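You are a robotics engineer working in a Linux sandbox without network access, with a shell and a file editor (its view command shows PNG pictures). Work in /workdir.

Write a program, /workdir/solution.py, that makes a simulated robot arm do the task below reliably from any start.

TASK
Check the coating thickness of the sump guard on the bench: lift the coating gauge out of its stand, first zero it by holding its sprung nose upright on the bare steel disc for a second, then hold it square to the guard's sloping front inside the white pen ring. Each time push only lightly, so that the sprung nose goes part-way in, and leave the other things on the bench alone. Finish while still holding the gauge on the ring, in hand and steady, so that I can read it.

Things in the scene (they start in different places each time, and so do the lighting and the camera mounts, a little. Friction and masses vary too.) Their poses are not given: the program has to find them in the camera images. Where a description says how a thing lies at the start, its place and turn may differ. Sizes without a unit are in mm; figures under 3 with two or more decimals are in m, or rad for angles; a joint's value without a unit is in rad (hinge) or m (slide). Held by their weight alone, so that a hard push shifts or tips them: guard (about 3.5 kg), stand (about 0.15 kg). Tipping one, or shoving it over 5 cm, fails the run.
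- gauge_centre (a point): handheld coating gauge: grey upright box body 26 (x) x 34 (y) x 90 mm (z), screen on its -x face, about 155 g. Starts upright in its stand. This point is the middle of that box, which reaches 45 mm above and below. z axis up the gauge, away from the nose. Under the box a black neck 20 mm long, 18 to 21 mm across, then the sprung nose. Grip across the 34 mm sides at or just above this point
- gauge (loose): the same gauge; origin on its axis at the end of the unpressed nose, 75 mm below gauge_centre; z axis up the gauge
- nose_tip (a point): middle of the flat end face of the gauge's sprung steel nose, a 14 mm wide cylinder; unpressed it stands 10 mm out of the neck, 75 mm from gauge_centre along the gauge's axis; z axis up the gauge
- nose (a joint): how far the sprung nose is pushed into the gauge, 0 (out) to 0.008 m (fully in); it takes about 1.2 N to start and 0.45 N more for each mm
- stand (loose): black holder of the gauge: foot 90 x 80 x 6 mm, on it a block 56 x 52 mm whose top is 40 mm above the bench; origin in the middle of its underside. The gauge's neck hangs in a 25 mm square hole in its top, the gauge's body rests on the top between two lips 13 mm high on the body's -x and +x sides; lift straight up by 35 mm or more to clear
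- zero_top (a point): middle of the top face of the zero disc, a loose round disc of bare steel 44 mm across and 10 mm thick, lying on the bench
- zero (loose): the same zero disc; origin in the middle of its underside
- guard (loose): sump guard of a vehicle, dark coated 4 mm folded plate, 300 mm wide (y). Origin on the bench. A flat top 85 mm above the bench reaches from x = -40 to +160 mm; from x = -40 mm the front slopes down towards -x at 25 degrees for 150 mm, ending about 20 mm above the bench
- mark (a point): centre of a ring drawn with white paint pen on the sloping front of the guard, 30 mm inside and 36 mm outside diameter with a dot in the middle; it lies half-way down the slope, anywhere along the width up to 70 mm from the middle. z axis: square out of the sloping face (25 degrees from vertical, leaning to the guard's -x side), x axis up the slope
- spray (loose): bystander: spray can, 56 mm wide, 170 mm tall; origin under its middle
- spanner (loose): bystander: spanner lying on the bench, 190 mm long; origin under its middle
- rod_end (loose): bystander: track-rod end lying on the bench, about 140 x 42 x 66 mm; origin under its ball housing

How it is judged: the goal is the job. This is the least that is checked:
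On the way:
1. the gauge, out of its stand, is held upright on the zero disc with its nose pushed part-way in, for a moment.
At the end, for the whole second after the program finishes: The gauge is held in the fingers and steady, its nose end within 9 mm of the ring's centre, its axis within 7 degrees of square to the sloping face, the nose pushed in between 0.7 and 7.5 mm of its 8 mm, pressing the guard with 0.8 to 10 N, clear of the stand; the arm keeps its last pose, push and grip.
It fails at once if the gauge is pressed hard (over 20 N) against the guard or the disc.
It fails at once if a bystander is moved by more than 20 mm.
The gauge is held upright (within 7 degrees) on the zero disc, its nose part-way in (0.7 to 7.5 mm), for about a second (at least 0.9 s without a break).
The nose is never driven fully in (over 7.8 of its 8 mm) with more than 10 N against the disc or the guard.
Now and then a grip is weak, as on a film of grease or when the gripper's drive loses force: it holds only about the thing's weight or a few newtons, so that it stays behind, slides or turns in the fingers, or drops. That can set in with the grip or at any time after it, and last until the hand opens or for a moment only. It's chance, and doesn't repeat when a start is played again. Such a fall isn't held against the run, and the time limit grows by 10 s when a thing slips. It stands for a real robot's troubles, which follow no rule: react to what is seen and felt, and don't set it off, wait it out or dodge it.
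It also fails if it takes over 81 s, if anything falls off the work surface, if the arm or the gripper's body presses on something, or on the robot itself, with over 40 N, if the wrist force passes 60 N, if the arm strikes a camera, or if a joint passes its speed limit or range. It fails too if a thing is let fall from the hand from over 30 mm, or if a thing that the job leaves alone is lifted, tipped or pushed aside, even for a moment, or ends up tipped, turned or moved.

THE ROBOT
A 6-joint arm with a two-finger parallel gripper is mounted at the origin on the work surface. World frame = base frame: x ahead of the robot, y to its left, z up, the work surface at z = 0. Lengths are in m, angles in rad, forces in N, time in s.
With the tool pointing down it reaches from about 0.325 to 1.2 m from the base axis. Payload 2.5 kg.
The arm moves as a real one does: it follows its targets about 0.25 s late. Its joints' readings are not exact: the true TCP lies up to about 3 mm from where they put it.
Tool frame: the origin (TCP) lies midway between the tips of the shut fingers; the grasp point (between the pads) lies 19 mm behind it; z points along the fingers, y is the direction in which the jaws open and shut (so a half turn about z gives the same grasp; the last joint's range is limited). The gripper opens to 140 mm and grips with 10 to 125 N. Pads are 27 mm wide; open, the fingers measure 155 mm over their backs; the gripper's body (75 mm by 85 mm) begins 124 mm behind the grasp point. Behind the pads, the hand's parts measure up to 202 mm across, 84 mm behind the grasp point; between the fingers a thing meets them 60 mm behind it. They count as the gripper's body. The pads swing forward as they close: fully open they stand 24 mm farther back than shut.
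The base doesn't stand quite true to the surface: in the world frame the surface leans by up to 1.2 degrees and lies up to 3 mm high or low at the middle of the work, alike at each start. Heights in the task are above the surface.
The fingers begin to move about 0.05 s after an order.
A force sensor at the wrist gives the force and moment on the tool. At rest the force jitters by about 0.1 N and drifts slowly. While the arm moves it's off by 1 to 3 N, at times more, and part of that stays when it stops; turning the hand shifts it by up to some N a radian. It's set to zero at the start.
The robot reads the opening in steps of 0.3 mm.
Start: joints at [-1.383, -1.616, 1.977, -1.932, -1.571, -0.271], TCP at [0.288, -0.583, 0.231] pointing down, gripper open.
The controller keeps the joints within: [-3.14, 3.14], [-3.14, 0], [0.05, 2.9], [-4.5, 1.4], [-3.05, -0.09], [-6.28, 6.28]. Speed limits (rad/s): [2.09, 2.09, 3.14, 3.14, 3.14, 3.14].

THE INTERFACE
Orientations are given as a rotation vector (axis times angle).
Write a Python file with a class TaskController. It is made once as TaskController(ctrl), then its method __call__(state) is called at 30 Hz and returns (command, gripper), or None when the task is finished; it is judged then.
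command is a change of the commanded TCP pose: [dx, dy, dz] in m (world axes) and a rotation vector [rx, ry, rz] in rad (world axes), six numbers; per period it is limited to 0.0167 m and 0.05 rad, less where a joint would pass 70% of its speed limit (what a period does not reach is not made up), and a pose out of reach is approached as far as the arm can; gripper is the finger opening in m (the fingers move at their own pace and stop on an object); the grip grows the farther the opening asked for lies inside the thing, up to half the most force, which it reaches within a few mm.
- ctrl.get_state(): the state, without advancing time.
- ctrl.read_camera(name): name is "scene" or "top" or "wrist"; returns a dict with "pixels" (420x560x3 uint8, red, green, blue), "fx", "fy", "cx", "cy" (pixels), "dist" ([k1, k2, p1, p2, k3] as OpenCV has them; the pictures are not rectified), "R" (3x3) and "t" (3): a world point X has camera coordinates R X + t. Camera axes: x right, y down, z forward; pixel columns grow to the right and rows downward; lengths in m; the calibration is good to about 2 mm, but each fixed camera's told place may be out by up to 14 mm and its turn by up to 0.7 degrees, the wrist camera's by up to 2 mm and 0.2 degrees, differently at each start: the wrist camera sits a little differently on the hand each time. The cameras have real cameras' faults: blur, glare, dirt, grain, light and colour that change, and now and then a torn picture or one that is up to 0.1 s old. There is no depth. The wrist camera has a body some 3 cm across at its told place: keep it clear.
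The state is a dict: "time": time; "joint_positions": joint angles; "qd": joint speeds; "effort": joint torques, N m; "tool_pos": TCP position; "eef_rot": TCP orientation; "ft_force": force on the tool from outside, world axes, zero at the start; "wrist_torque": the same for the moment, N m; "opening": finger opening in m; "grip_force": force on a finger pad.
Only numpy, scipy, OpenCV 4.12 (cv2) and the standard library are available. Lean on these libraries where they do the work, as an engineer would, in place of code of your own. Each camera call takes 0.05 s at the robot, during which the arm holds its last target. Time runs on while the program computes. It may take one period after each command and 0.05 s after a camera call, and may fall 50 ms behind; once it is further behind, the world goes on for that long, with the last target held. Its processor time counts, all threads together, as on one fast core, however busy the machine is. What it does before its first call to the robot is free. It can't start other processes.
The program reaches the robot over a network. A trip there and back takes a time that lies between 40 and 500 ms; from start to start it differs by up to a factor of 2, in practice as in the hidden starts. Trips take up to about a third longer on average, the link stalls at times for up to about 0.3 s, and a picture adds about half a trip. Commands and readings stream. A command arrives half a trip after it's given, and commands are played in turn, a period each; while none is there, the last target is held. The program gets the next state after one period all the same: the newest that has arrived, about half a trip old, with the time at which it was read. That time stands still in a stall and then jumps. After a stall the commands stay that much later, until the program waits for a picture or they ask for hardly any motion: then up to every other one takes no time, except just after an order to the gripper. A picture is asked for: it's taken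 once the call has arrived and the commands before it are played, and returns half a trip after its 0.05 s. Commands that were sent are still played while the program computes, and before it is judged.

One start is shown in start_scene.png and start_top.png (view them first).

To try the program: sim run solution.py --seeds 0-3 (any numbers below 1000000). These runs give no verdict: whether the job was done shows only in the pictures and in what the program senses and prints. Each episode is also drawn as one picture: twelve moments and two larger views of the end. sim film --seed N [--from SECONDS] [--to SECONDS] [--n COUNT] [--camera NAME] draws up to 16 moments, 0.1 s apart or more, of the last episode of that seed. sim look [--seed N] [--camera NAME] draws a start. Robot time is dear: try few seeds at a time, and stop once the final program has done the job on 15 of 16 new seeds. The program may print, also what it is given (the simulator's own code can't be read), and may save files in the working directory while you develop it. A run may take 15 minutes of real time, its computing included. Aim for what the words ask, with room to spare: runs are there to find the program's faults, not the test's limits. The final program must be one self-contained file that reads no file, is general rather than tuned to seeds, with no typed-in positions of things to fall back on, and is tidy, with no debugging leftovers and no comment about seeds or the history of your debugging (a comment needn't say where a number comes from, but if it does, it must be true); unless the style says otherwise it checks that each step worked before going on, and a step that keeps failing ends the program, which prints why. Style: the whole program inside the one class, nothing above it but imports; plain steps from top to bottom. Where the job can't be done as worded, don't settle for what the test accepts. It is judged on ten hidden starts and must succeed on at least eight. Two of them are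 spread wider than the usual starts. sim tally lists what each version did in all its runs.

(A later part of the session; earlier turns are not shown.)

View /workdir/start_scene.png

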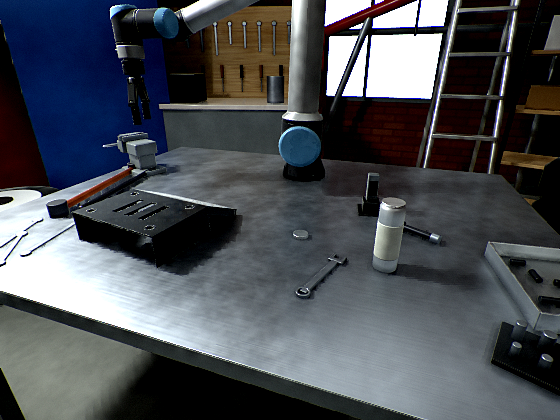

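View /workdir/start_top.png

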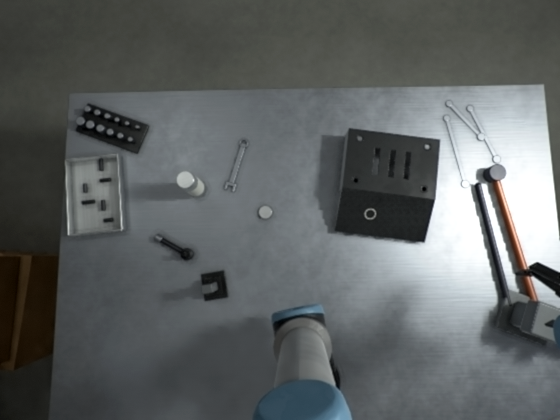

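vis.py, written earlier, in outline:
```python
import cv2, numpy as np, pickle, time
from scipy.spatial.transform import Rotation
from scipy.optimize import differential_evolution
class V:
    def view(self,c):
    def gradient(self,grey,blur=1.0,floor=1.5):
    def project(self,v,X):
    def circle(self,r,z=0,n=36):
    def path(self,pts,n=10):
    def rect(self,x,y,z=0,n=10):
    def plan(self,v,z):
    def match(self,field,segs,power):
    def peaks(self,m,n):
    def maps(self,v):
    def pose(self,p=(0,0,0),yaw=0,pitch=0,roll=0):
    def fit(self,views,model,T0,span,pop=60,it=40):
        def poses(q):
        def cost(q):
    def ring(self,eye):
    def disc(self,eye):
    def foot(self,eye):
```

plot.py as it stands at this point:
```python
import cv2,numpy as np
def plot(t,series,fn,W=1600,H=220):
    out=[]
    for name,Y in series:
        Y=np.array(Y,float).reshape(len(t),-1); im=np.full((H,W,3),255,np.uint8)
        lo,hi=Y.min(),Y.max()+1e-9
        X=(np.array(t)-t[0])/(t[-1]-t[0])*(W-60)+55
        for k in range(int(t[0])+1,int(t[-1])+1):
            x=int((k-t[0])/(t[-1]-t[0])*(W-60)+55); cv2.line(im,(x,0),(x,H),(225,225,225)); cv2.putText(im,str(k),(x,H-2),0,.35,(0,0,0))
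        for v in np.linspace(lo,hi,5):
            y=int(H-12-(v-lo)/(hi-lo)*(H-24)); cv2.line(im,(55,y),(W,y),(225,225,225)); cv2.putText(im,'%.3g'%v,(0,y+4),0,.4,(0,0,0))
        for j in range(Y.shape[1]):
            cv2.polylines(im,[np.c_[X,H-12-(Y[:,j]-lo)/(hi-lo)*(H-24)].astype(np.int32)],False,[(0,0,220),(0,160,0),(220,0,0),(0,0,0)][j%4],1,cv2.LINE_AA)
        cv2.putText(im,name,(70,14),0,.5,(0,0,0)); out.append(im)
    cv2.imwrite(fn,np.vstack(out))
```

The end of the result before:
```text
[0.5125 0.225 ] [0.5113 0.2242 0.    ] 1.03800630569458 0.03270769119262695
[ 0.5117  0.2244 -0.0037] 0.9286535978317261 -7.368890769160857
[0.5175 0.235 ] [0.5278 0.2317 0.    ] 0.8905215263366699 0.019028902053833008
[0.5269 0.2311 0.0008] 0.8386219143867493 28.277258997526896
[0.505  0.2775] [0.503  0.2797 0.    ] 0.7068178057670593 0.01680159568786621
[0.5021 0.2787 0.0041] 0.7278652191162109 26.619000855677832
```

```bash
cd /workdir; cat > p2body.py <<'E'
import os
class TaskController(V):
    def __init__(s,ctrl):
        s.c=ctrl; s.st=ctrl.get_state(); s.T=np.eye(4); s.T[:3,3]=s.st['tool_pos']; s.T[:3,:3]=Rotation.from_rotvec(s.st['eef_rot']).as_matrix(); s.g=0.14
        s.log=[]; s.pics=[]; s.gen=s.run(); np.set_printoptions(precision=4,suppress=True)
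    def __call__(s,st):
        s.st=st; s.log.append((dict(st),s.T.copy())); return next(s.gen,None)
    def step(s,T):
        c=np.r_[T[:3,3]-s.T[:3,3],Rotation.from_matrix(T[:3,:3]@s.T[:3,:3].T).as_rotvec()]; s.T=T
        yield c,s.g
    def move(s,T,v=.45,lin=False):
        T0=s.T; d=T[:3,3]-T0[:3,3]; rv=Rotation.from_matrix(T[:3,:3]@T0[:3,:3].T).as_rotvec(); L=np.linalg.norm(d)
        n=int(30*max(1.57*L/v,1.57*np.linalg.norm(rv)/1.4,np.sqrt(L*2.5)))+1
        for i in range(1,n+1):
            u=i/n if lin else (1-np.cos(np.pi*i/n))/2; M=np.eye(4); M[:3,3]=T0[:3,3]+u*d; M[:3,:3]=Rotation.from_rotvec(u*rv).as_matrix()@T0[:3,:3]
            yield from s.step(M)
    def wait(s,T):
        for i in range(int(T*30)): yield np.zeros(6),s.g
    def snap(s,n,tag):
        yield from s.wait(.4)
        c=s.c.read_camera(n); s.pics.append((tag,c,s.c.get_state(),s.T.copy())); return s.view(c)
    def force(s):
        F=[]
        for i in range(8):
            yield from s.wait(.04); F.append(s.st['ft_force'])
        return np.mean(F,0)
    def press(s,T):
        yield from s.wait(.7); F0=yield from s.force(); ax=s.T[:3,2]
        for i in range(150):
            if (F0-s.st['ft_force'])@ax>1: break
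            yield from s.step(s.T@s.pose([0,0,.005/30]))
        print('contact',(s.st['tool_pos']-T[:3,3])@ax)
        M=s.T.copy(); M[:3,3]+=ax*((s.st['tool_pos']-M[:3,3])@ax+.004); yield from s.move(M,.008); yield from s.wait(1)
        print('F',(yield from s.force())-F0)
    def run(s):
        P=s.pose; FL=P(pitch=np.pi)
        m=s.maps((yield from s.snap('top','top')))
        r=s.peaks(m['ring'],1)[0][1]; st=s.peaks(m['stand'],1)[0][1]
        d=[p for _,p in s.peaks(m['disc'],3) if np.linalg.norm(p-r)>.1][0]
        yield from s.move(P([r[0]+.04,r[1],.3])@FL); v=yield from s.snap('wrist','ring')
        Tr,sc=s.fit([v],s.ring,P([*r,.053],0,-np.radians(25)),[.04,.04,.02,0,0,0],200); print('ring',Tr[:3,3],sc)
        yield from s.move(P([d[0]+.04,d[1],.24])@FL); v=yield from s.snap('wrist','disc')
        Td,sc=s.fit([v],s.disc,P([*d,.01]),[.035,.035,0,0,0,0],100); print('disc',Td[:3,3],sc)
        yield from s.move(P([st[0]+.084,st[1]-.022,.22])@FL); v=yield from s.snap('wrist','stand1')
        G,sc=s.fit([v],s.foot,P([*st,0]),[.03,.03,0,0,0,.9]); print('stand',G[:3,3],sc)
        yield from s.move(G@P([-.03,0,.19])@FL); v2=yield from s.snap('wrist','stand2')
        G,sc=s.fit([v,v2],s.foot,G,[.005,.005,.01,0,0,.1]); print('stand',G[:3,3],sc)
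        s.g=.06
        yield from s.move(G@P([0,0,.15])@FL); yield from s.snap('wrist','stand3')
        yield from s.move(G@P([0,0,.069])@FL,.15); yield from s.wait(.4); yield from s.snap('wrist','open')
        s.g=.02; yield from s.wait(.6); yield from s.snap('wrist','grip'); print(s.st['opening'],s.st['grip_force'])
        H=P([0,0,.059])@FL
        yield from s.move(G@P([0,0,.14])@FL,.15); yield from s.snap('wrist','lift')
        D=P(Td[:3,3])
        yield from s.move(D@P([0,0,.07])@H); yield from s.move(D@P([0,0,.012])@H,.15)
        yield from s.press(D@H); yield from s.snap('wrist','zero')
        yield from s.move(D@P([0,0,.11])@H,.2)
        yield from s.move(Tr@P([0,0,.09])@H); yield from s.snap('wrist','standoff')
        k=0
        while os.path.exists(f'd/s2_{k}.pkl'): k+=1
        pickle.dump((s.pics,s.log,G),open(f'd/s2_{k}.pkl','wb'))
E
cat vis.py p2body.py > p2.py; sim run p2.py --seeds 0; sim run p2.py --seeds 4-5
python3 -c "
import cv2,numpy as np,pickle
rows=[]
for k in range(3):
    P,L,G=pickle.load(open(f'd/s2_{k}.pkl','rb'))
    im=[p[1]['pixels'][...,::-1] for p in P[1:]]
    cv2.imwrite(f'm{k}.png',np.vstack([np.hstack(im[1:4]),np.hstack(im[4:7]),np.hstack(im[7:10])]))"
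```

View /workdir/m0.png

View /workdir/m2.png

```text
seed 0: ran (26.98 s, 0.26 s of it while the program computed)
  peaks (forces smoothed over 0.04 s; joint_speed as a share of its limit): {'wrist_N': 3.09, 'joint_speed': 0.66}
  printed:
    ring [ 0.5113 -0.0377  0.064 ] 0.9154274463653564
    disc [0.6521 0.2294 0.01  ] 1.008208155632019
    stand [0.5108 0.2248 0.    ] 1.0168342590332031
    stand [ 0.5106  0.2246 -0.0026] 0.8996159434318542
    0.033368 61.07778310775757
    contact 0.003335521049661102
    F [-0.5732 -0.0724  3.2533]
seed 0 drawn, picture: /workdir/pics/film_5_0.png
1 run
seed 4: ran (27.72 s, 0.26 s of it while the program computed)
  peaks (forces smoothed over 0.04 s; joint_speed as a share of its limit): {'wrist_N': 2.34, 'joint_speed': 0.6}
  printed:
    ring [ 0.548  -0.2149  0.0617] 0.9969809055328369
    disc [0.6689 0.1675 0.01  ] 0.8566834926605225
    stand [0.5273 0.2325 0.    ] 0.9911118149757385
    stand [ 0.5273  0.2319 -0.003 ] 0.9291568994522095
    0.033368 61.062376499176025
    contact 0.0032960007744872034
    F [-0.5069  0.1411  3.2536]
seed 5: ran (30.07 s, 0.25 s of it while the program computed)
  peaks (forces smoothed over 0.04 s; joint_speed as a share of its limit): {'wrist_N': 3.26, 'joint_speed': 0.69}
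  printed:
    ring [ 0.4647 -0.1716  0.0643] 0.9965341091156006
    disc [0.3651 0.2472 0.01  ] 1.0226384401321411
    stand [0.5033 0.2813 0.    ] 0.8875376582145691
    stand [ 0.503   0.2804 -0.0029] 0.7905133366584778
    0.034056 3.588741235435009
    contact 0.01047095377754387
    F [-0.058  -0.0964  0.2177]
seed 4 drawn, picture: /workdir/pics/film_7_4.png
seed 5 drawn, picture: /workdir/pics/film_7_5.png
2 run
```

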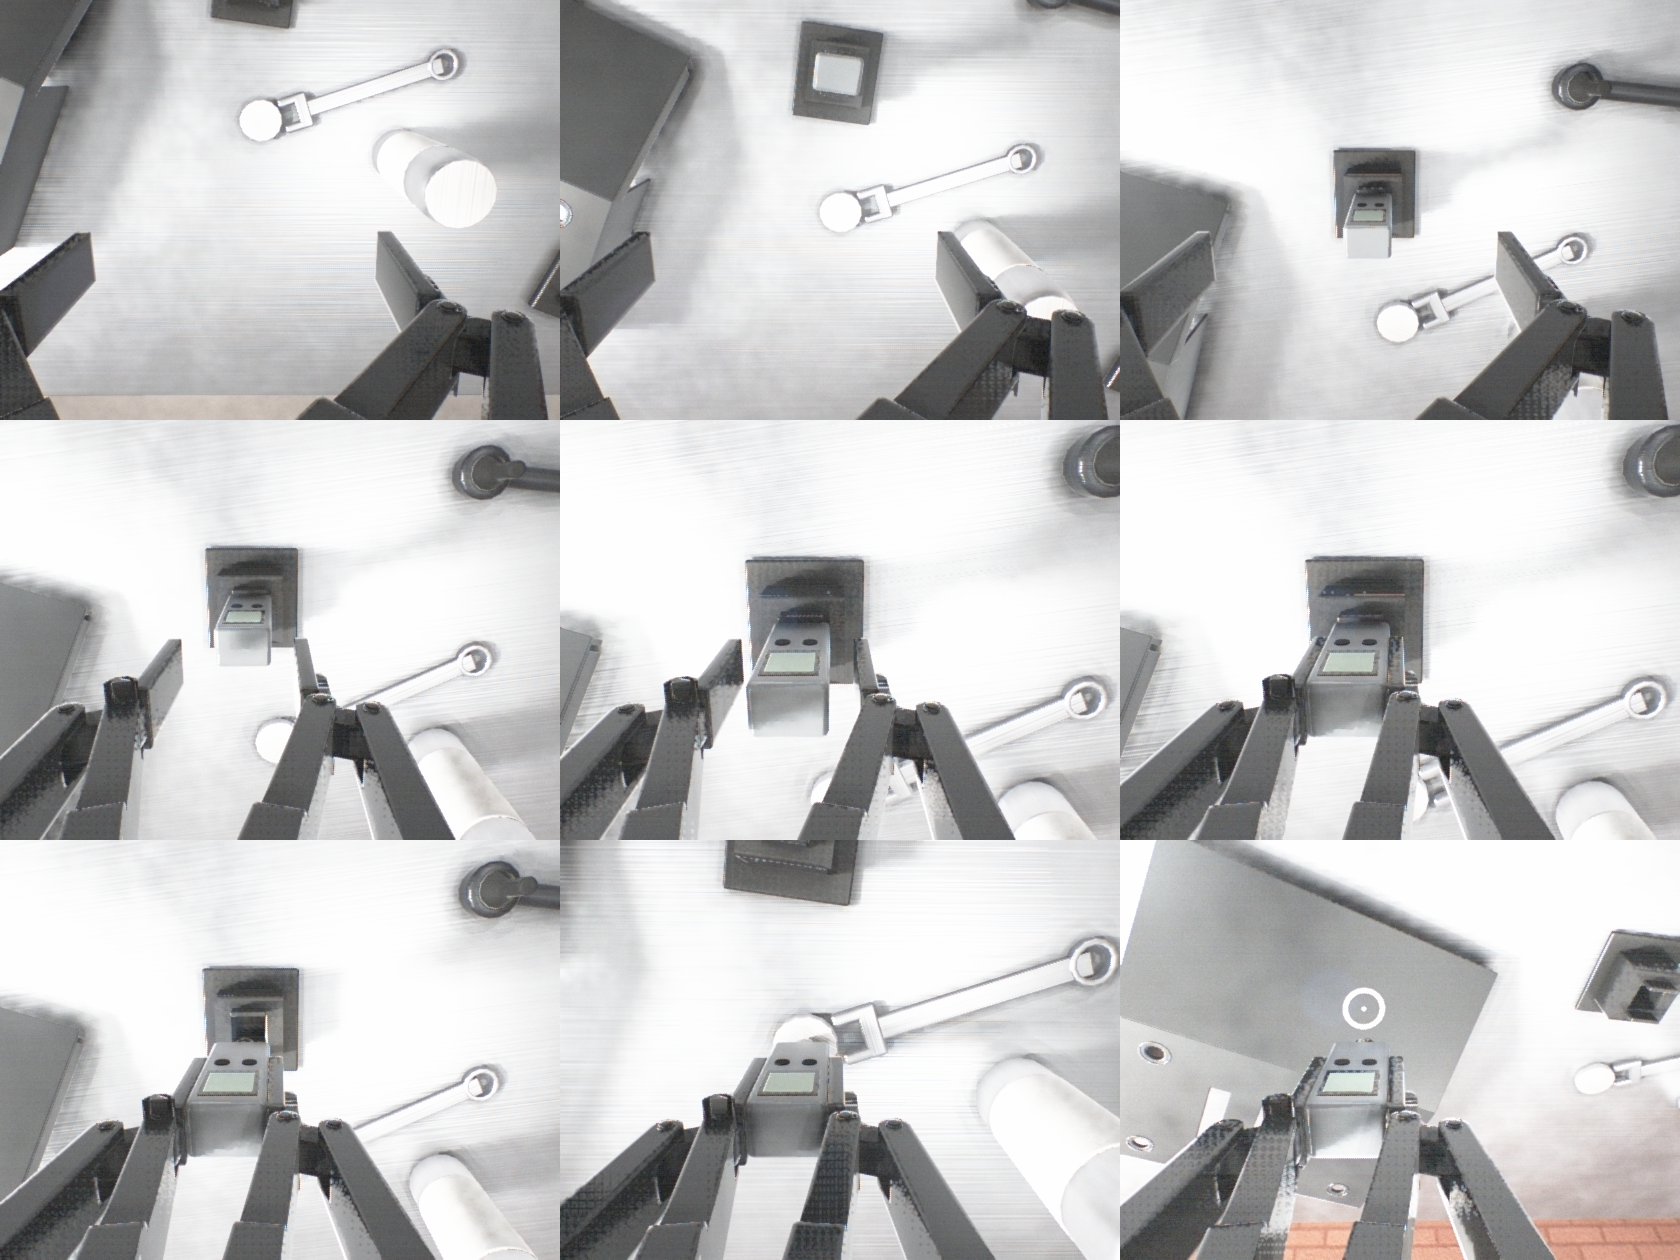

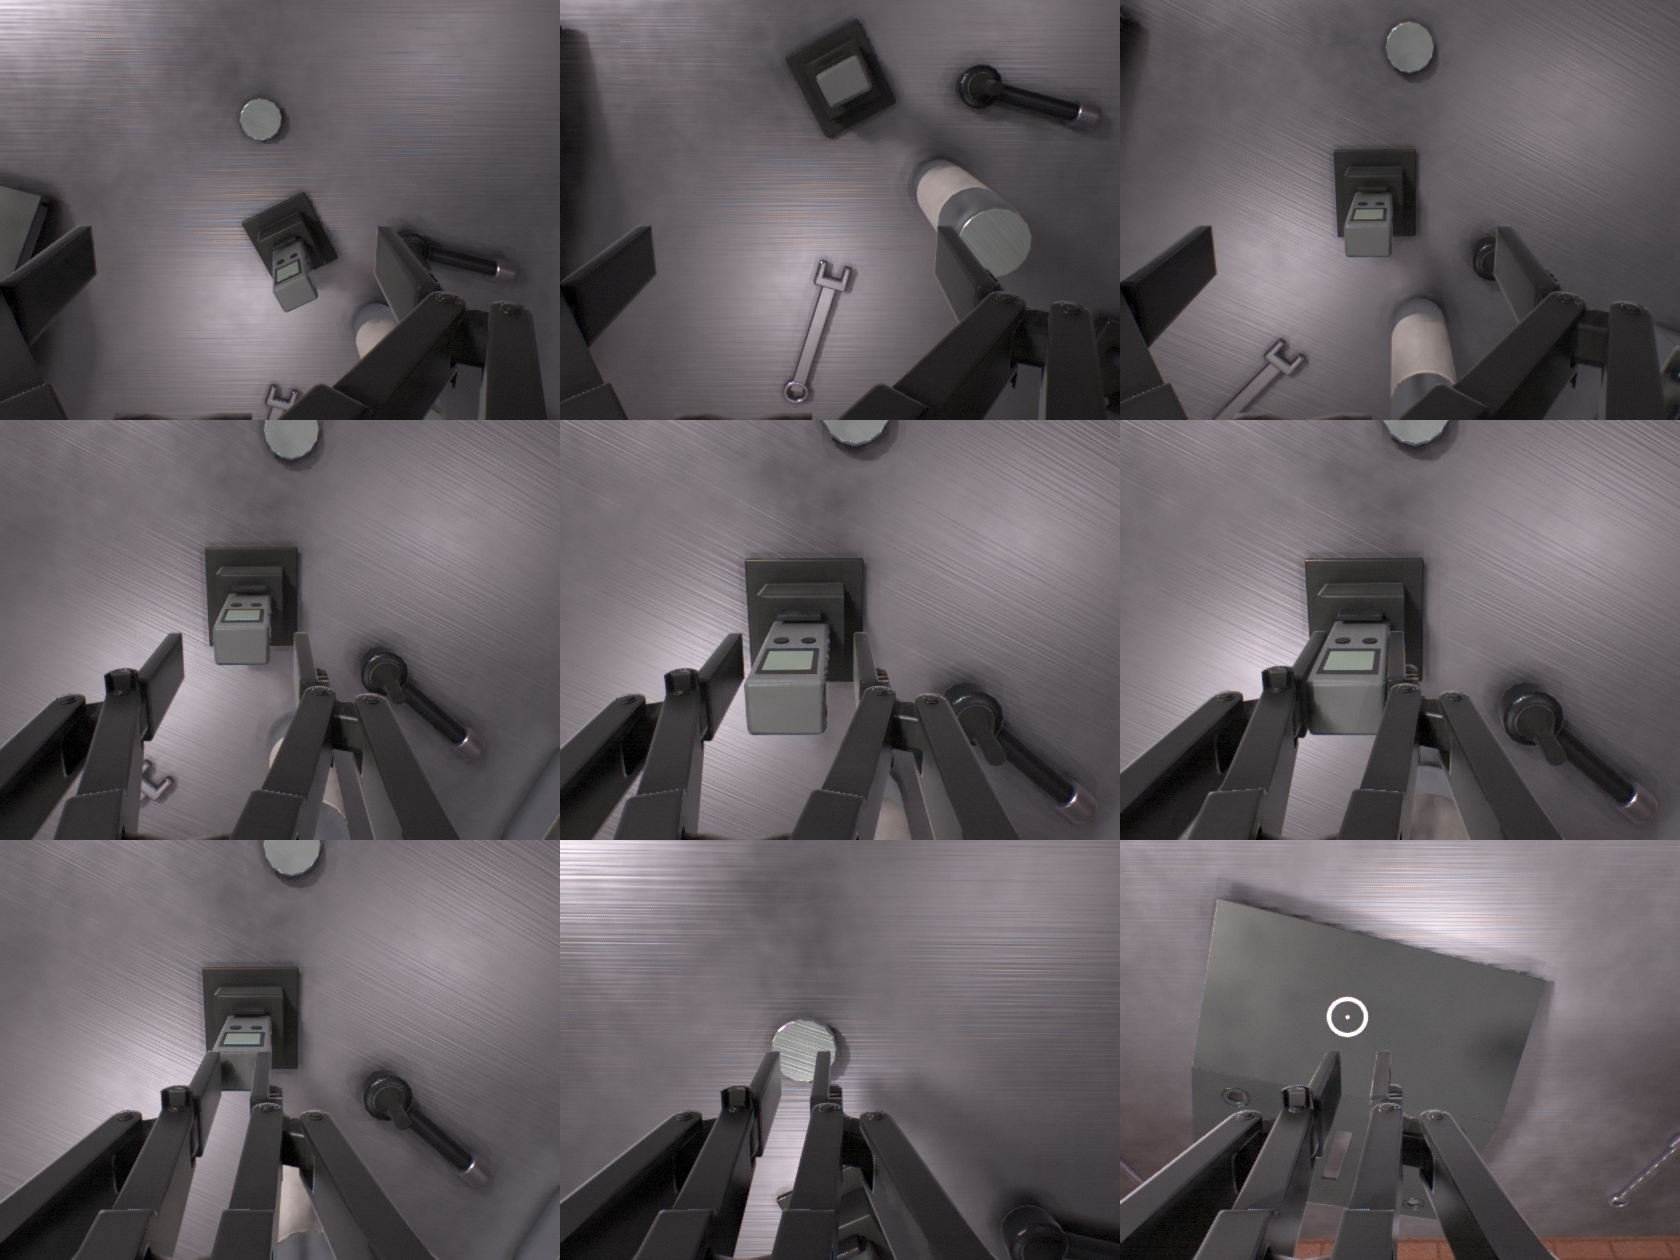

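```bash
cd /workdir; cat > t3.py <<'E'
from vis import *
s=V(); rows=[]
for k in range(3):
    P,L,G=pickle.load(open(f'd/s2_{k}.pkl','rb')); D={p[0]:s.view(p[1]) for p in P}
    row=[]
    for tag in ('stand3','open','grip'):
        v=D[tag]; C=G@s.pose([0,0,.085])
        # face: column=y (-25..25), row=z(55..-55), 5px/mm
        H=v['P']@C@np.array([[0,0,-.0135],[.0002,0,-.025],[0,-.0002,.055],[0,0,1]])
        im=cv2.warpPerspective(v['rgb'][...,::-1],H,(250,550),flags=cv2.INTER_CUBIC|cv2.WARP_INVERSE_MAP)
        for z in range(-50,51,10): cv2.line(im,(0,275-5*z),(15,275-5*z),(0,0,255)); cv2.putText(im,str(z),(16,279-5*z),0,.35,(0,0,255))
        for y in range(-20,21,5): cv2.line(im,(125+5*y,0),(125+5*y,10),(0,0,255))
        row.append(im)
    def box(eye):
        return np.r_[s.rect(.013,.017,.045),s.rect(.013,.017,-.045),s.rect(.045,.04,-.079,20)],np.ones(160,bool)
    row.append(s.draw(D['open'],box,C,k=3)[390:940+0,500:1000]); row.append(s.draw(D['stand1'],box,C,k=3)[0:550,600:1100])
    rows.append(np.hstack(row))
cv2.imwrite('m.png',np.vstack(rows))
from plot import plot
P,L,G=pickle.load(open('d/s2_2.pkl','rb')); P0,L0,G=pickle.load(open('d/s2_0.pkl','rb'))
for L,fn in((L,'m2.png'),(L0,'m0.png')):
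    L=[l for l in L if l[0]['time']>13]
    t=[l[0]['time'] for l in L]
    plot(t,[('F',[l[0]['ft_force'] for l in L]),('z',[[l[0]['tool_pos'][2],l[1][2,3]] for l in L]),('open',[min(l[0]['opening'],.04) for l in L]),('grip',[l[0]['grip_force'] for l in L])],fn,H=160)
cv2.imwrite('m2.png',np.vstack([cv2.imread('m0.png'),cv2.imread('m2.png')]))
E
python3 t3.py
```

View /workdir/m.png

View /workdir/m2.png

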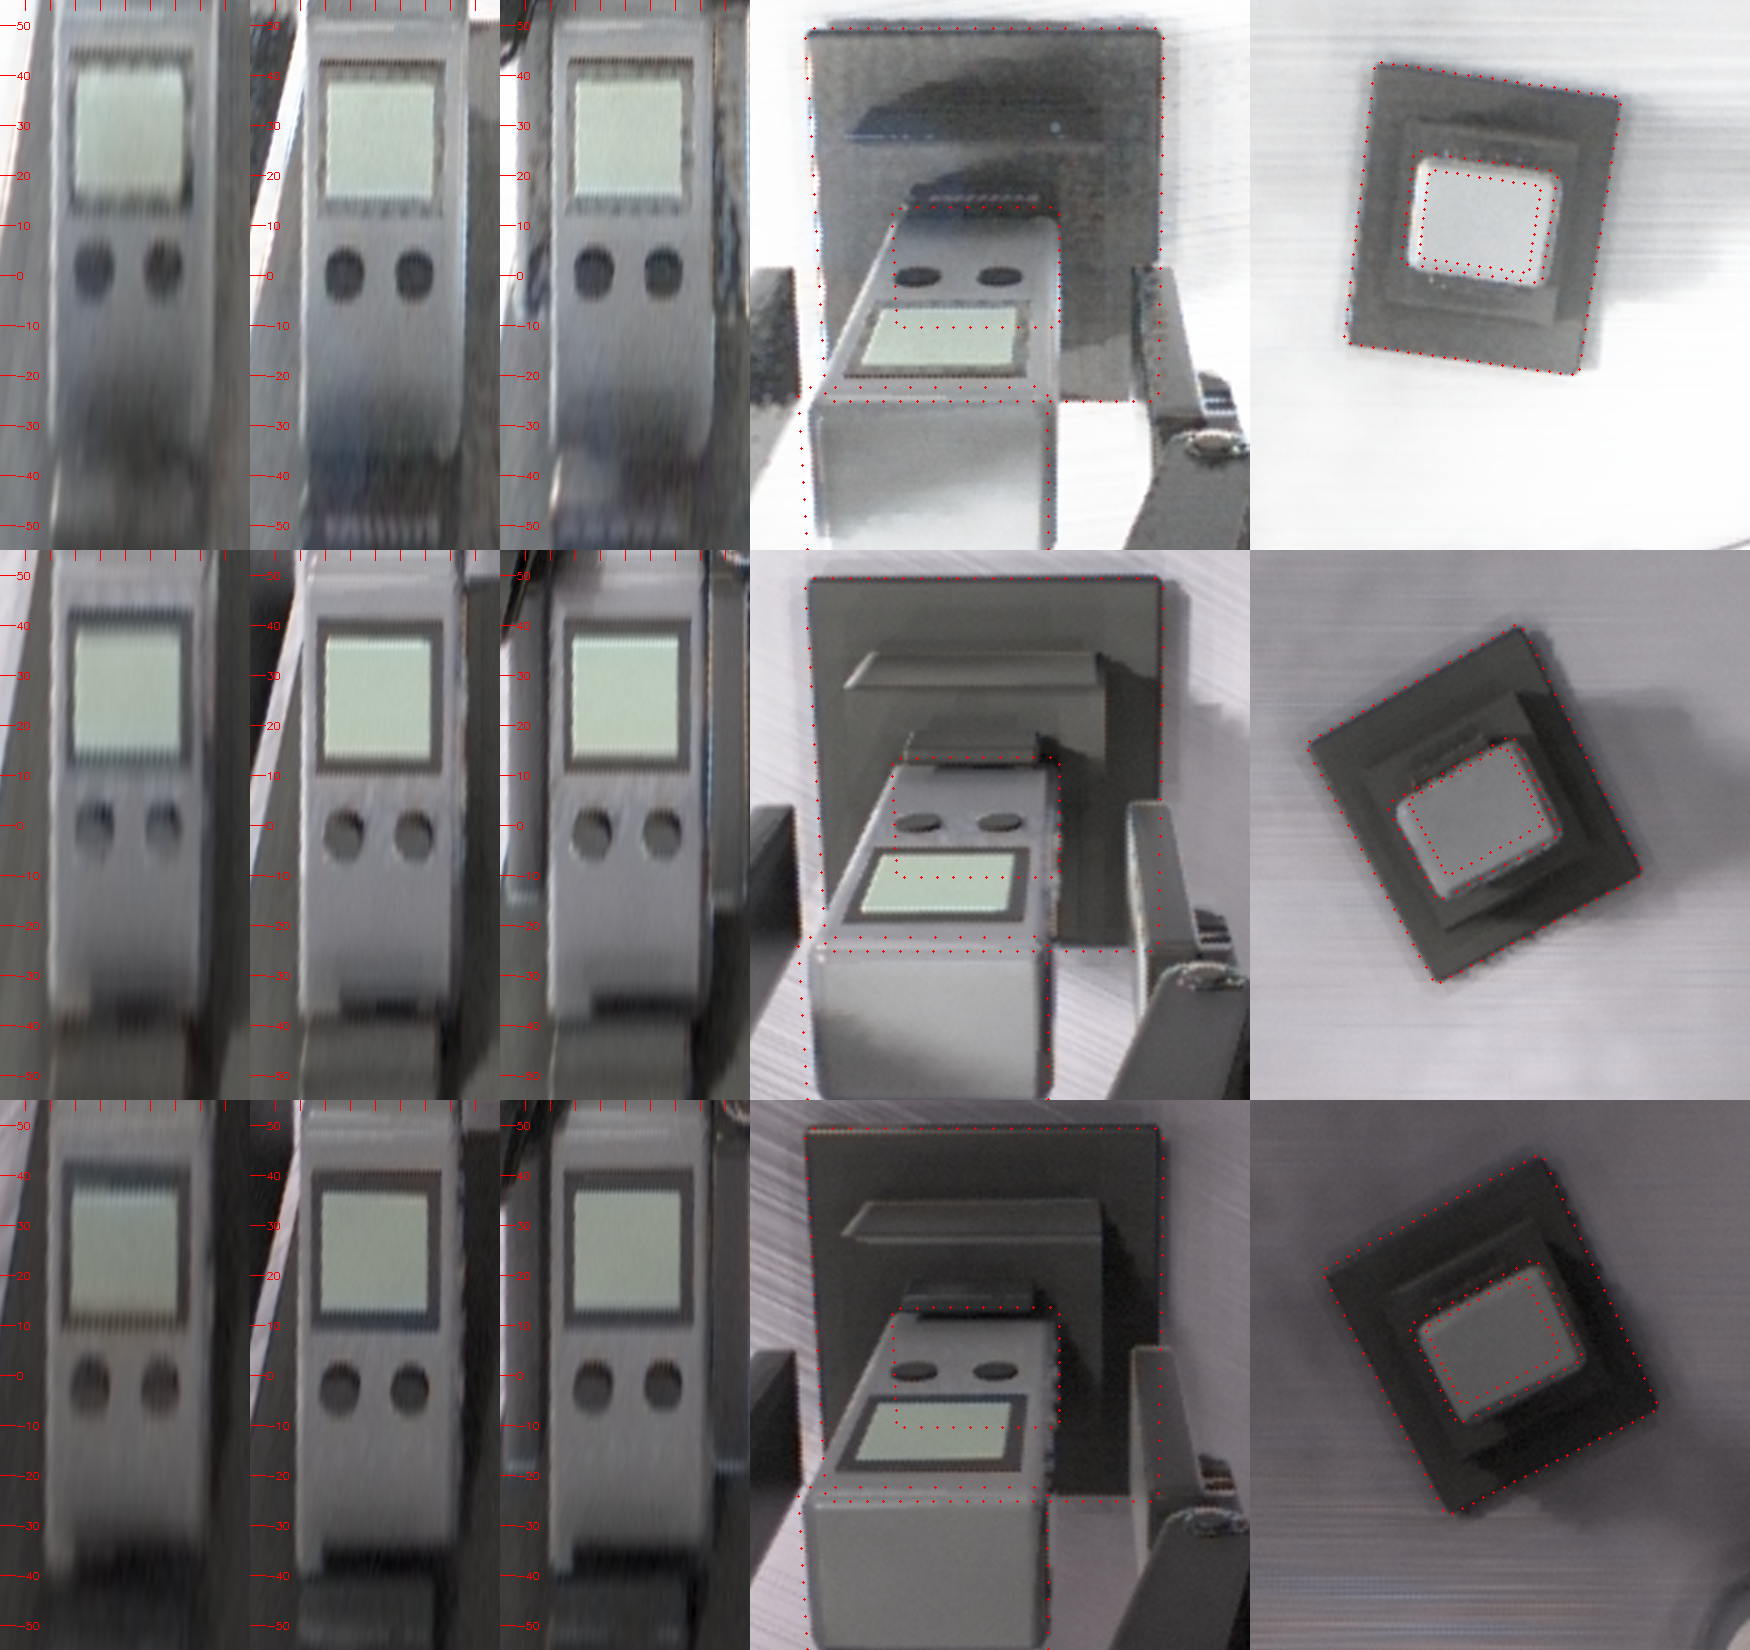

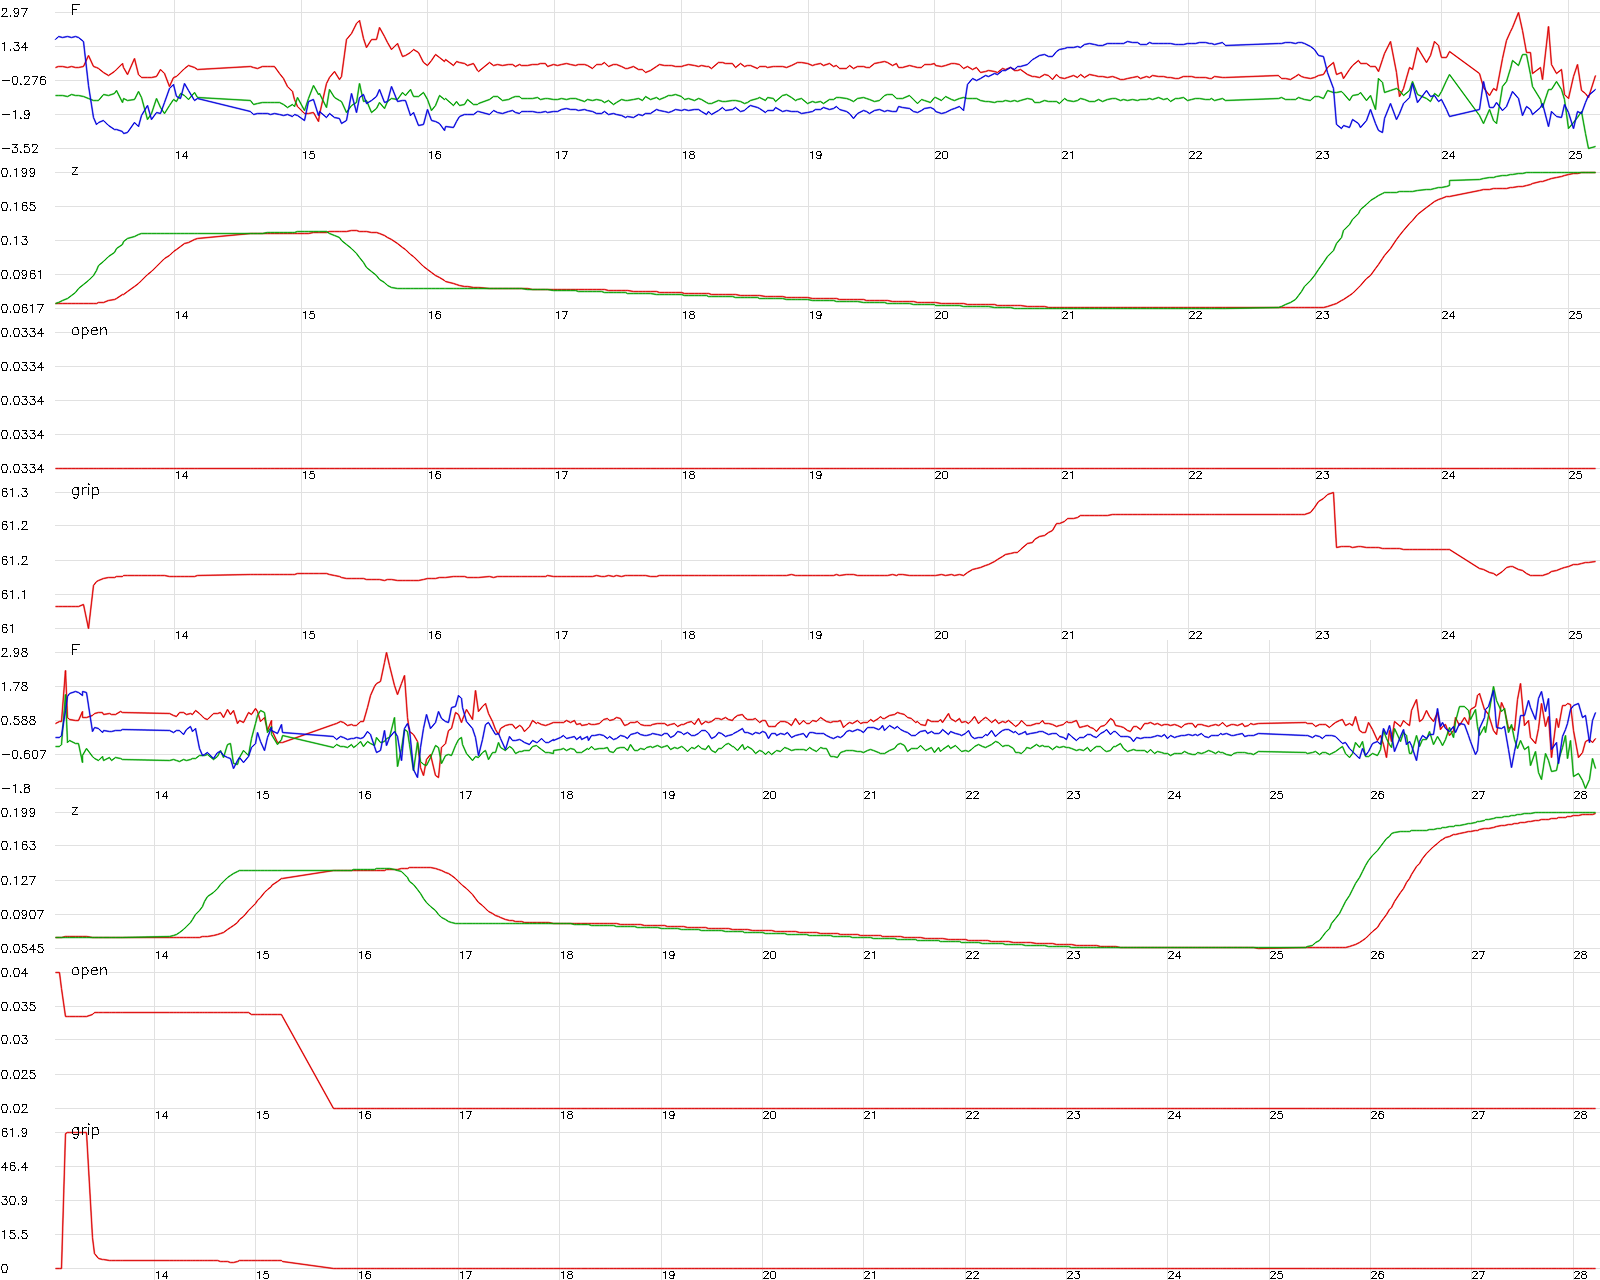

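```bash
cd /workdir; cat > t4.py <<'E'
from vis import *
s=V(); np.set_printoptions(precision=1,suppress=True)
Ry=Rotation.from_euler('y',-np.pi/2).as_matrix()
def face(segs): return segs@Ry.T   # local z -> -x, local x -> +z
def m(segs,sg=True): return lambda e:(segs,np.full(len(segs),sg))
def foot(eye):
    c=np.array([[.045,.04],[-.045,.04],[-.045,-.04],[.045,-.04],[.045,.04]]); out=[]
    for a,b in zip(c[:-1],c[1:]):
        mid=(a+b)/2; z=0 if (eye[:2]-mid)@mid>0 else .006
        out.append(s.path(np.array([[*a,z],[*b,z]]),16))
    o=np.concatenate(out); return o,np.ones(len(o),bool)
for k in range(3):
    P,L,G=pickle.load(open(f'd/s2_{k}.pkl','rb')); D={p[0]:s.view(p[1]) for p in P}
    vs=[D[t] for t in('stand1','stand2','stand3','open')]
    def rel(T): return (np.linalg.inv(G)@T)[:3,3]*1000, np.degrees(Rotation.from_matrix((np.linalg.inv(G)@T)[:3,:3]).as_rotvec())
    T,sc=s.fit(vs,foot,G,[.004,.004,.006,.04,.04,.05],100,80); print('foot',*rel(T),sc, T[:3,2]*1000, T[:3,3]*1000)
    T,sc=s.fit(vs,m(s.rect(.013,.017)[:,::-1],False),G@s.pose([0,0,.129]),[.004,.004,.006,0,0,.05]); print('top',*rel(T),sc)
    for w,h in((.0105,.012),(.011,.012),(.0105,.0125),(.011,.0125)):
        T,sc=s.fit(vs[1:],m(face(s.rect(h,w))[:,::-1]),G@s.pose([-.013,0,.11]),[.004,.004,.008,0,0,0]); print('screen',w,h,*rel(T),sc)
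    T,sc=s.fit(vs[1:],m(face(s.rect(.015,.0125))),G@s.pose([-.013,0,.11]),[.004,.004,.008,0,0,0]); print('bezel',*rel(T),sc)
    b=face(np.r_[s.circle(.004,n=12)+[0,.007,0],s.circle(.004,n=12)-[0,.007,0]])
    T,sc=s.fit(vs[1:],m(b),G@s.pose([-.013,0,.085]),[.004,.004,.008,0,0,0]); print('buttons',*rel(T),sc)
    v2=[D['ring'],D['standoff']]
    p={0:[.5113,-.0377,.06],1:[.548,-.2149,.06],2:[.4647,-.1716,.06]}[k]
    T,sc=s.fit(v2,s.ring,s.pose(p,0,-.436),[.01,.01,.015,0,0,0],100); print('ring',T[:3,3]*1000,sc)
    print()
E
python3 t4.py
```

```text
foot [ 0.   0.1 -3.1] [ 2.2  0.1 -0.2] 0.8479955196380615 [ -3.8 -38.  999.3] [510.6 224.7  -5.7]
top [  0.8   1.1 129.6] [ 0.   0.  -0.1] 0.7582448720932007
screen 0.0105 0.012 [-13.    0.6 111.2] [ 0.  0. -0.] 0.9640223383903503
screen 0.011 0.012 [-10.9   0.  105. ] [ 0.  0. -0.] 0.9989714622497559
screen 0.0105 0.0125 [-12.6   0.5 110.2] [ 0.  0. -0.] 0.9435146450996399
screen 0.011 0.0125 [-11.2   0.2 106.2] [ 0.  0. -0.] 0.9797015190124512
bezel [-17.    1.4 108.2] [ 0.  0. -0.] 0.4296378195285797
buttons [-13.1   0.6  84.6] [ 0.  0. -0.] 0.8480828404426575
ring [512.  -38.3  54.9] 0.8849686980247498

foot [ 0.2 -0.1 -2.6] [ 0.6  2.3 -0.2] 0.8685956001281738 [ 40.1   9.6 999.1] [527.5 231.9  -5.6]
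top [  0.7   0.8 128.4] [ 0.   0.  -0.2] 0.8254086971282959
screen 0.0105 0.012 [-12.2  -0.  107.2] [0. 0. 0.] 1.0465692281723022
screen 0.011 0.012 [-11.2  -0.2 104.2] [0. 0. 0.] 1.0154067277908325
screen 0.0105 0.0125 [-12.5   0.1 108.4] [0. 0. 0.] 0.9864654541015625
screen 0.011 0.0125 [-10.8  -0.4 103.1] [0. 0. 0.] 0.9803841710090637
bezel [-14.2   0.8 113.1] [0. 0. 0.] 0.4114873707294464
buttons [-12.7   0.6  81.9] [0. 0. 0.] 0.8081329464912415
ring [ 548.7 -215.3   55.2] 1.0002095699310303

foot [-0.4 -0.2 -0.1] [-2.2  1.9 -0. ] 0.7520447373390198 [ 12.8  49.7 998.7] [502.8 280.1  -2.9]
top [  0.9   0.2 127.9] [ 0.   0.  -0.2] 0.8122426271438599
screen 0.0105 0.012 [-13.   -0.4 108.9] [ 0.  0. -0.] 1.0324164628982544
screen 0.011 0.012 [-11.8  -0.7 104.8] [ 0.  0. -0.] 1.0014983415603638
screen 0.0105 0.0125 [-12.8  -0.4 108. ] [ 0.  0. -0.] 0.9913284778594971
screen 0.011 0.0125 [-11.1  -1.  103. ] [ 0.  0. -0.] 0.9626197814941406
bezel [-15.7   0.6 116.7] [ 0.  0. -0.] 0.47179970145225525
buttons [-13.3  -0.2  82. ] [ 0.  0. -0.] 0.862288773059845
ring [ 465.5 -172.4   54.9] 0.9803428649902344
```

```bash
cd /workdir; cat > t5.py <<'E'
from vis import *
s=V(); c=pickle.load(open('d/p0.pkl','rb'))['top']; A=[]; np.set_printoptions(precision=3,suppress=True)
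for i in range(40):
    c['pixels']=cv2.imread(f'tops/{i}.png')[...,::-1].copy(); m=s.maps(s.view(c))
    r=s.peaks(m['ring'],1)[0][1]; st=s.peaks(m['stand'],1)[0][1]; can=s.peaks(m['can'],1)[0][1]
    d=[p for p in s.peaks(m['disc'],4) if np.linalg.norm(p[1]-r)>.1]
    n=np.linalg.norm; A.append([*r,*st,*d[0][1],*can,n(r),n(st),n(d[0][1]),n(st-can),n(d[0][1]-can),n(st-d[0][1]),d[0][0],d[1][0]])
A=np.array(A)
for j,nm in enumerate('rx ry sx sy dx dy cx cy |r| |s| |d| s-c d-c s-d d0 d1'.split()): o=np.argsort(A[:,j]); print(nm,A[o[:4],j],o[:4],A[o[-3:],j],o[-3:])
for k in range(3):
    P,L,G=pickle.load(open(f'd/s2_{k}.pkl','rb'))
    for p in P: print(p[0],p[2]['time'],p[2]['joint_positions'],(p[2]['tool_pos']-p[3][:3,3])*1000)
    qd=np.abs([l[0]['qd'] for l in L]); print(qd.max(0),[L[i][0]['time'] for i in qd.argmax(0)])
E
python3 t5.py
```

```text
rx [0.408 0.43  0.435 0.438] [11 34  7 30] [0.593 0.598 0.605] [32 33  3]
ry [-0.347 -0.337 -0.322 -0.32 ] [29 37 25 27] [-0.062 -0.037 -0.022] [8 0 6]
sx [0.358 0.368 0.385 0.39 ] [15 37  3 24] [0.667 0.682 0.703] [ 9 18 12]
sy [0.045 0.06  0.073 0.098] [12  2 11 23] [0.297 0.305 0.31 ] [24 29 36]
dx [0.33  0.343 0.348 0.358] [38 17 31 23] [0.663 0.665 0.688] [ 3 33 21]
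dy [0.083 0.088 0.123 0.13 ] [13 20 32  8] [0.402 0.443 0.453] [30 27 22]
cx [0.61  0.613 0.615 0.623] [ 6 34  5 31] [0.718 0.72  0.732] [ 2  3 12]
cy [-0.547  0.353  0.358  0.36 ] [17  2 11 32] [0.44  0.443 0.445] [ 1 13 36]
|r| [0.444 0.463 0.47  0.478] [30  7 31  6] [0.638 0.64  0.652] [25 13  3]
|s| [0.416 0.421 0.427 0.438] [15 37  2 30] [0.694 0.701 0.704] [ 1 18 12]
|d| [0.406 0.436 0.444 0.449] [35 31 36 38] [0.702 0.71  0.72 ] [33  3 21]
s-c [0.135 0.141 0.145 0.165] [26 20  5  1] [0.397 0.415 0.786] [37  2 17]
d-c [0.133 0.135 0.141 0.152] [11  3 33  0] [0.369 0.399 0.902] [13 35 17]
s-d [0.1   0.106 0.11  0.119] [29 16 34 13] [0.285 0.293 0.353] [ 7 30  9]
d0 [0.563 0.564 0.569 0.57 ] [15 31 11 30] [0.85  0.854 0.857] [17 37 32]
d1 [0.504 0.514 0.515 0.516] [16  1 38 25] [0.615 0.645 0.649] [37 32  6]
top 0.6667 [-1.383 -1.616  1.977 -1.932 -1.571 -0.271] [ 0.002 -0.001  0.001]
ring 3.925 [-0.388 -1.825  2.026 -1.772 -1.571  2.752] [-0.187 -0.436 -0.051]
disc 5.8333 [ 0.075 -1.486  1.828 -1.912 -1.571  3.217] [-0.382 -0.811  0.173]
stand1 7.1333 [ 0.048 -1.642  2.022 -1.951 -1.571  3.19 ] [0.801 0.193 0.213]
stand2 8.4417 [ 0.111 -1.8    2.21  -1.98  -1.571  3.389] [ 0.944 -0.181  0.287]
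stand3 9.6167 [ 0.097 -1.715  2.227 -2.082 -1.571  3.377] [-0.287  0.038  0.388]
open 11.65 [ 0.097 -1.616  2.313 -2.268 -1.571  3.377] [-0.001 -0.003  0.015]
grip 13.0167 [ 0.097 -1.616  2.313 -2.268 -1.571  3.377] [0.161 0.027 0.141]
lift 14.5667 [ 0.097 -1.704  2.239 -2.106 -1.571  3.377] [-0.117 -0.011 -0.458]
zero 22.675 [ 0.084 -1.394  2.082 -2.258 -1.571  3.225] [ 0.025 -0.     0.06 ]
standoff 25.5833 [-0.734 -2.328  2.573 -2.144 -1.286  2.456] [ 1.689  2.374 -0.075]
[1.145 0.996 0.724 0.338 0.503 2.07 ] [25.0667, 24.9667, 24.8417, 23.55, 25.1, 2.575]
top 0.6667 [-1.383 -1.616  1.977 -1.932 -1.571 -0.271] [-0.     0.001 -0.   ]
ring 3.9583 [-0.633 -1.715  1.94  -1.796 -1.571  2.507] [-0.19  -0.264 -0.043]
disc 6.1833 [-0.007 -1.508  1.852 -1.914 -1.571  3.134] [-0.271 -0.999  0.149]
stand1 7.4917 [ 0.064 -1.629  2.01  -1.952 -1.571  3.205] [ 0.706 -0.286  0.176]
stand2 8.825 [ 0.087 -1.774  2.19  -1.987 -1.571  2.744] [ 0.814 -0.029  0.281]
stand3 9.9667 [ 0.107 -1.681  2.198 -2.088 -1.571  2.761] [-0.363 -0.19   0.544]
open 12.0083 [ 0.108 -1.584  2.283 -2.27  -1.571  2.761] [-0.002 -0.002  0.014]
grip 13.3917 [ 0.108 -1.584  2.283 -2.27  -1.571  2.761] [0.133 0.003 0.112]
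lift 14.9583 [ 0.108 -1.669  2.21  -2.112 -1.571  2.761] [-0.085 -0.008 -0.44 ]
zero 23.1167 [-0.01  -1.397  2.085 -2.259 -1.571  3.132] [0.06  0.001 0.098]
standoff 26.3083 [-1.026 -2.052  2.465 -2.22  -1.202  2.16 ] [ 0.244  0.714 -0.215]
[1.115 0.6   0.562 0.345 0.487 1.872] [25.4167, 25.15, 25.075, 25.0167, 25.4833, 2.5167]
top 0.6917 [-1.383 -1.616  1.977 -1.932 -1.571 -0.271] [-0.001 -0.    -0.001]
ring 4.05 [-0.661 -1.869  2.056 -1.759 -1.571  2.48 ] [-0.105 -0.221 -0.036]
disc 6.45 [ 0.165 -1.953  2.218 -1.835 -1.571  3.307] [ 0.167 -0.569  0.078]
stand1 7.9583 [ 0.135 -1.625  2.006 -1.952 -1.571  3.277] [-1.015 -0.057  0.144]
stand2 9.3583 [ 0.187 -1.774  2.19  -1.987 -1.571  2.859] [ 0.699 -0.051  0.216]
stand3 10.575 [ 0.202 -1.681  2.198 -2.088 -1.571  2.877] [-0.263 -0.128  0.39 ]
open 12.6917 [ 0.202 -1.584  2.283 -2.27  -1.571  2.877] [-0.002  0.001  0.009]
grip 14.0917 [ 0.202 -1.584  2.283 -2.27  -1.571  2.877] [ 0.083 -0.026  0.052]
lift 15.7333 [ 0.202 -1.67   2.21  -2.111 -1.571  2.877] [ 0.024  0.009 -0.246]
zero 25.325 [ 0.19  -1.834  2.512 -2.248 -1.571  3.331] [-0.007 -0.     0.002]
standoff 28.6417 [-1.162 -2.372  2.548 -1.918 -1.192  2.013] [-1.561 20.939 -1.051]
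[1.436 0.615 0.408 0.444 0.513 1.841] [27.6583, 7.25, 16.4667, 26.3, 27.7583, 2.6167]
```

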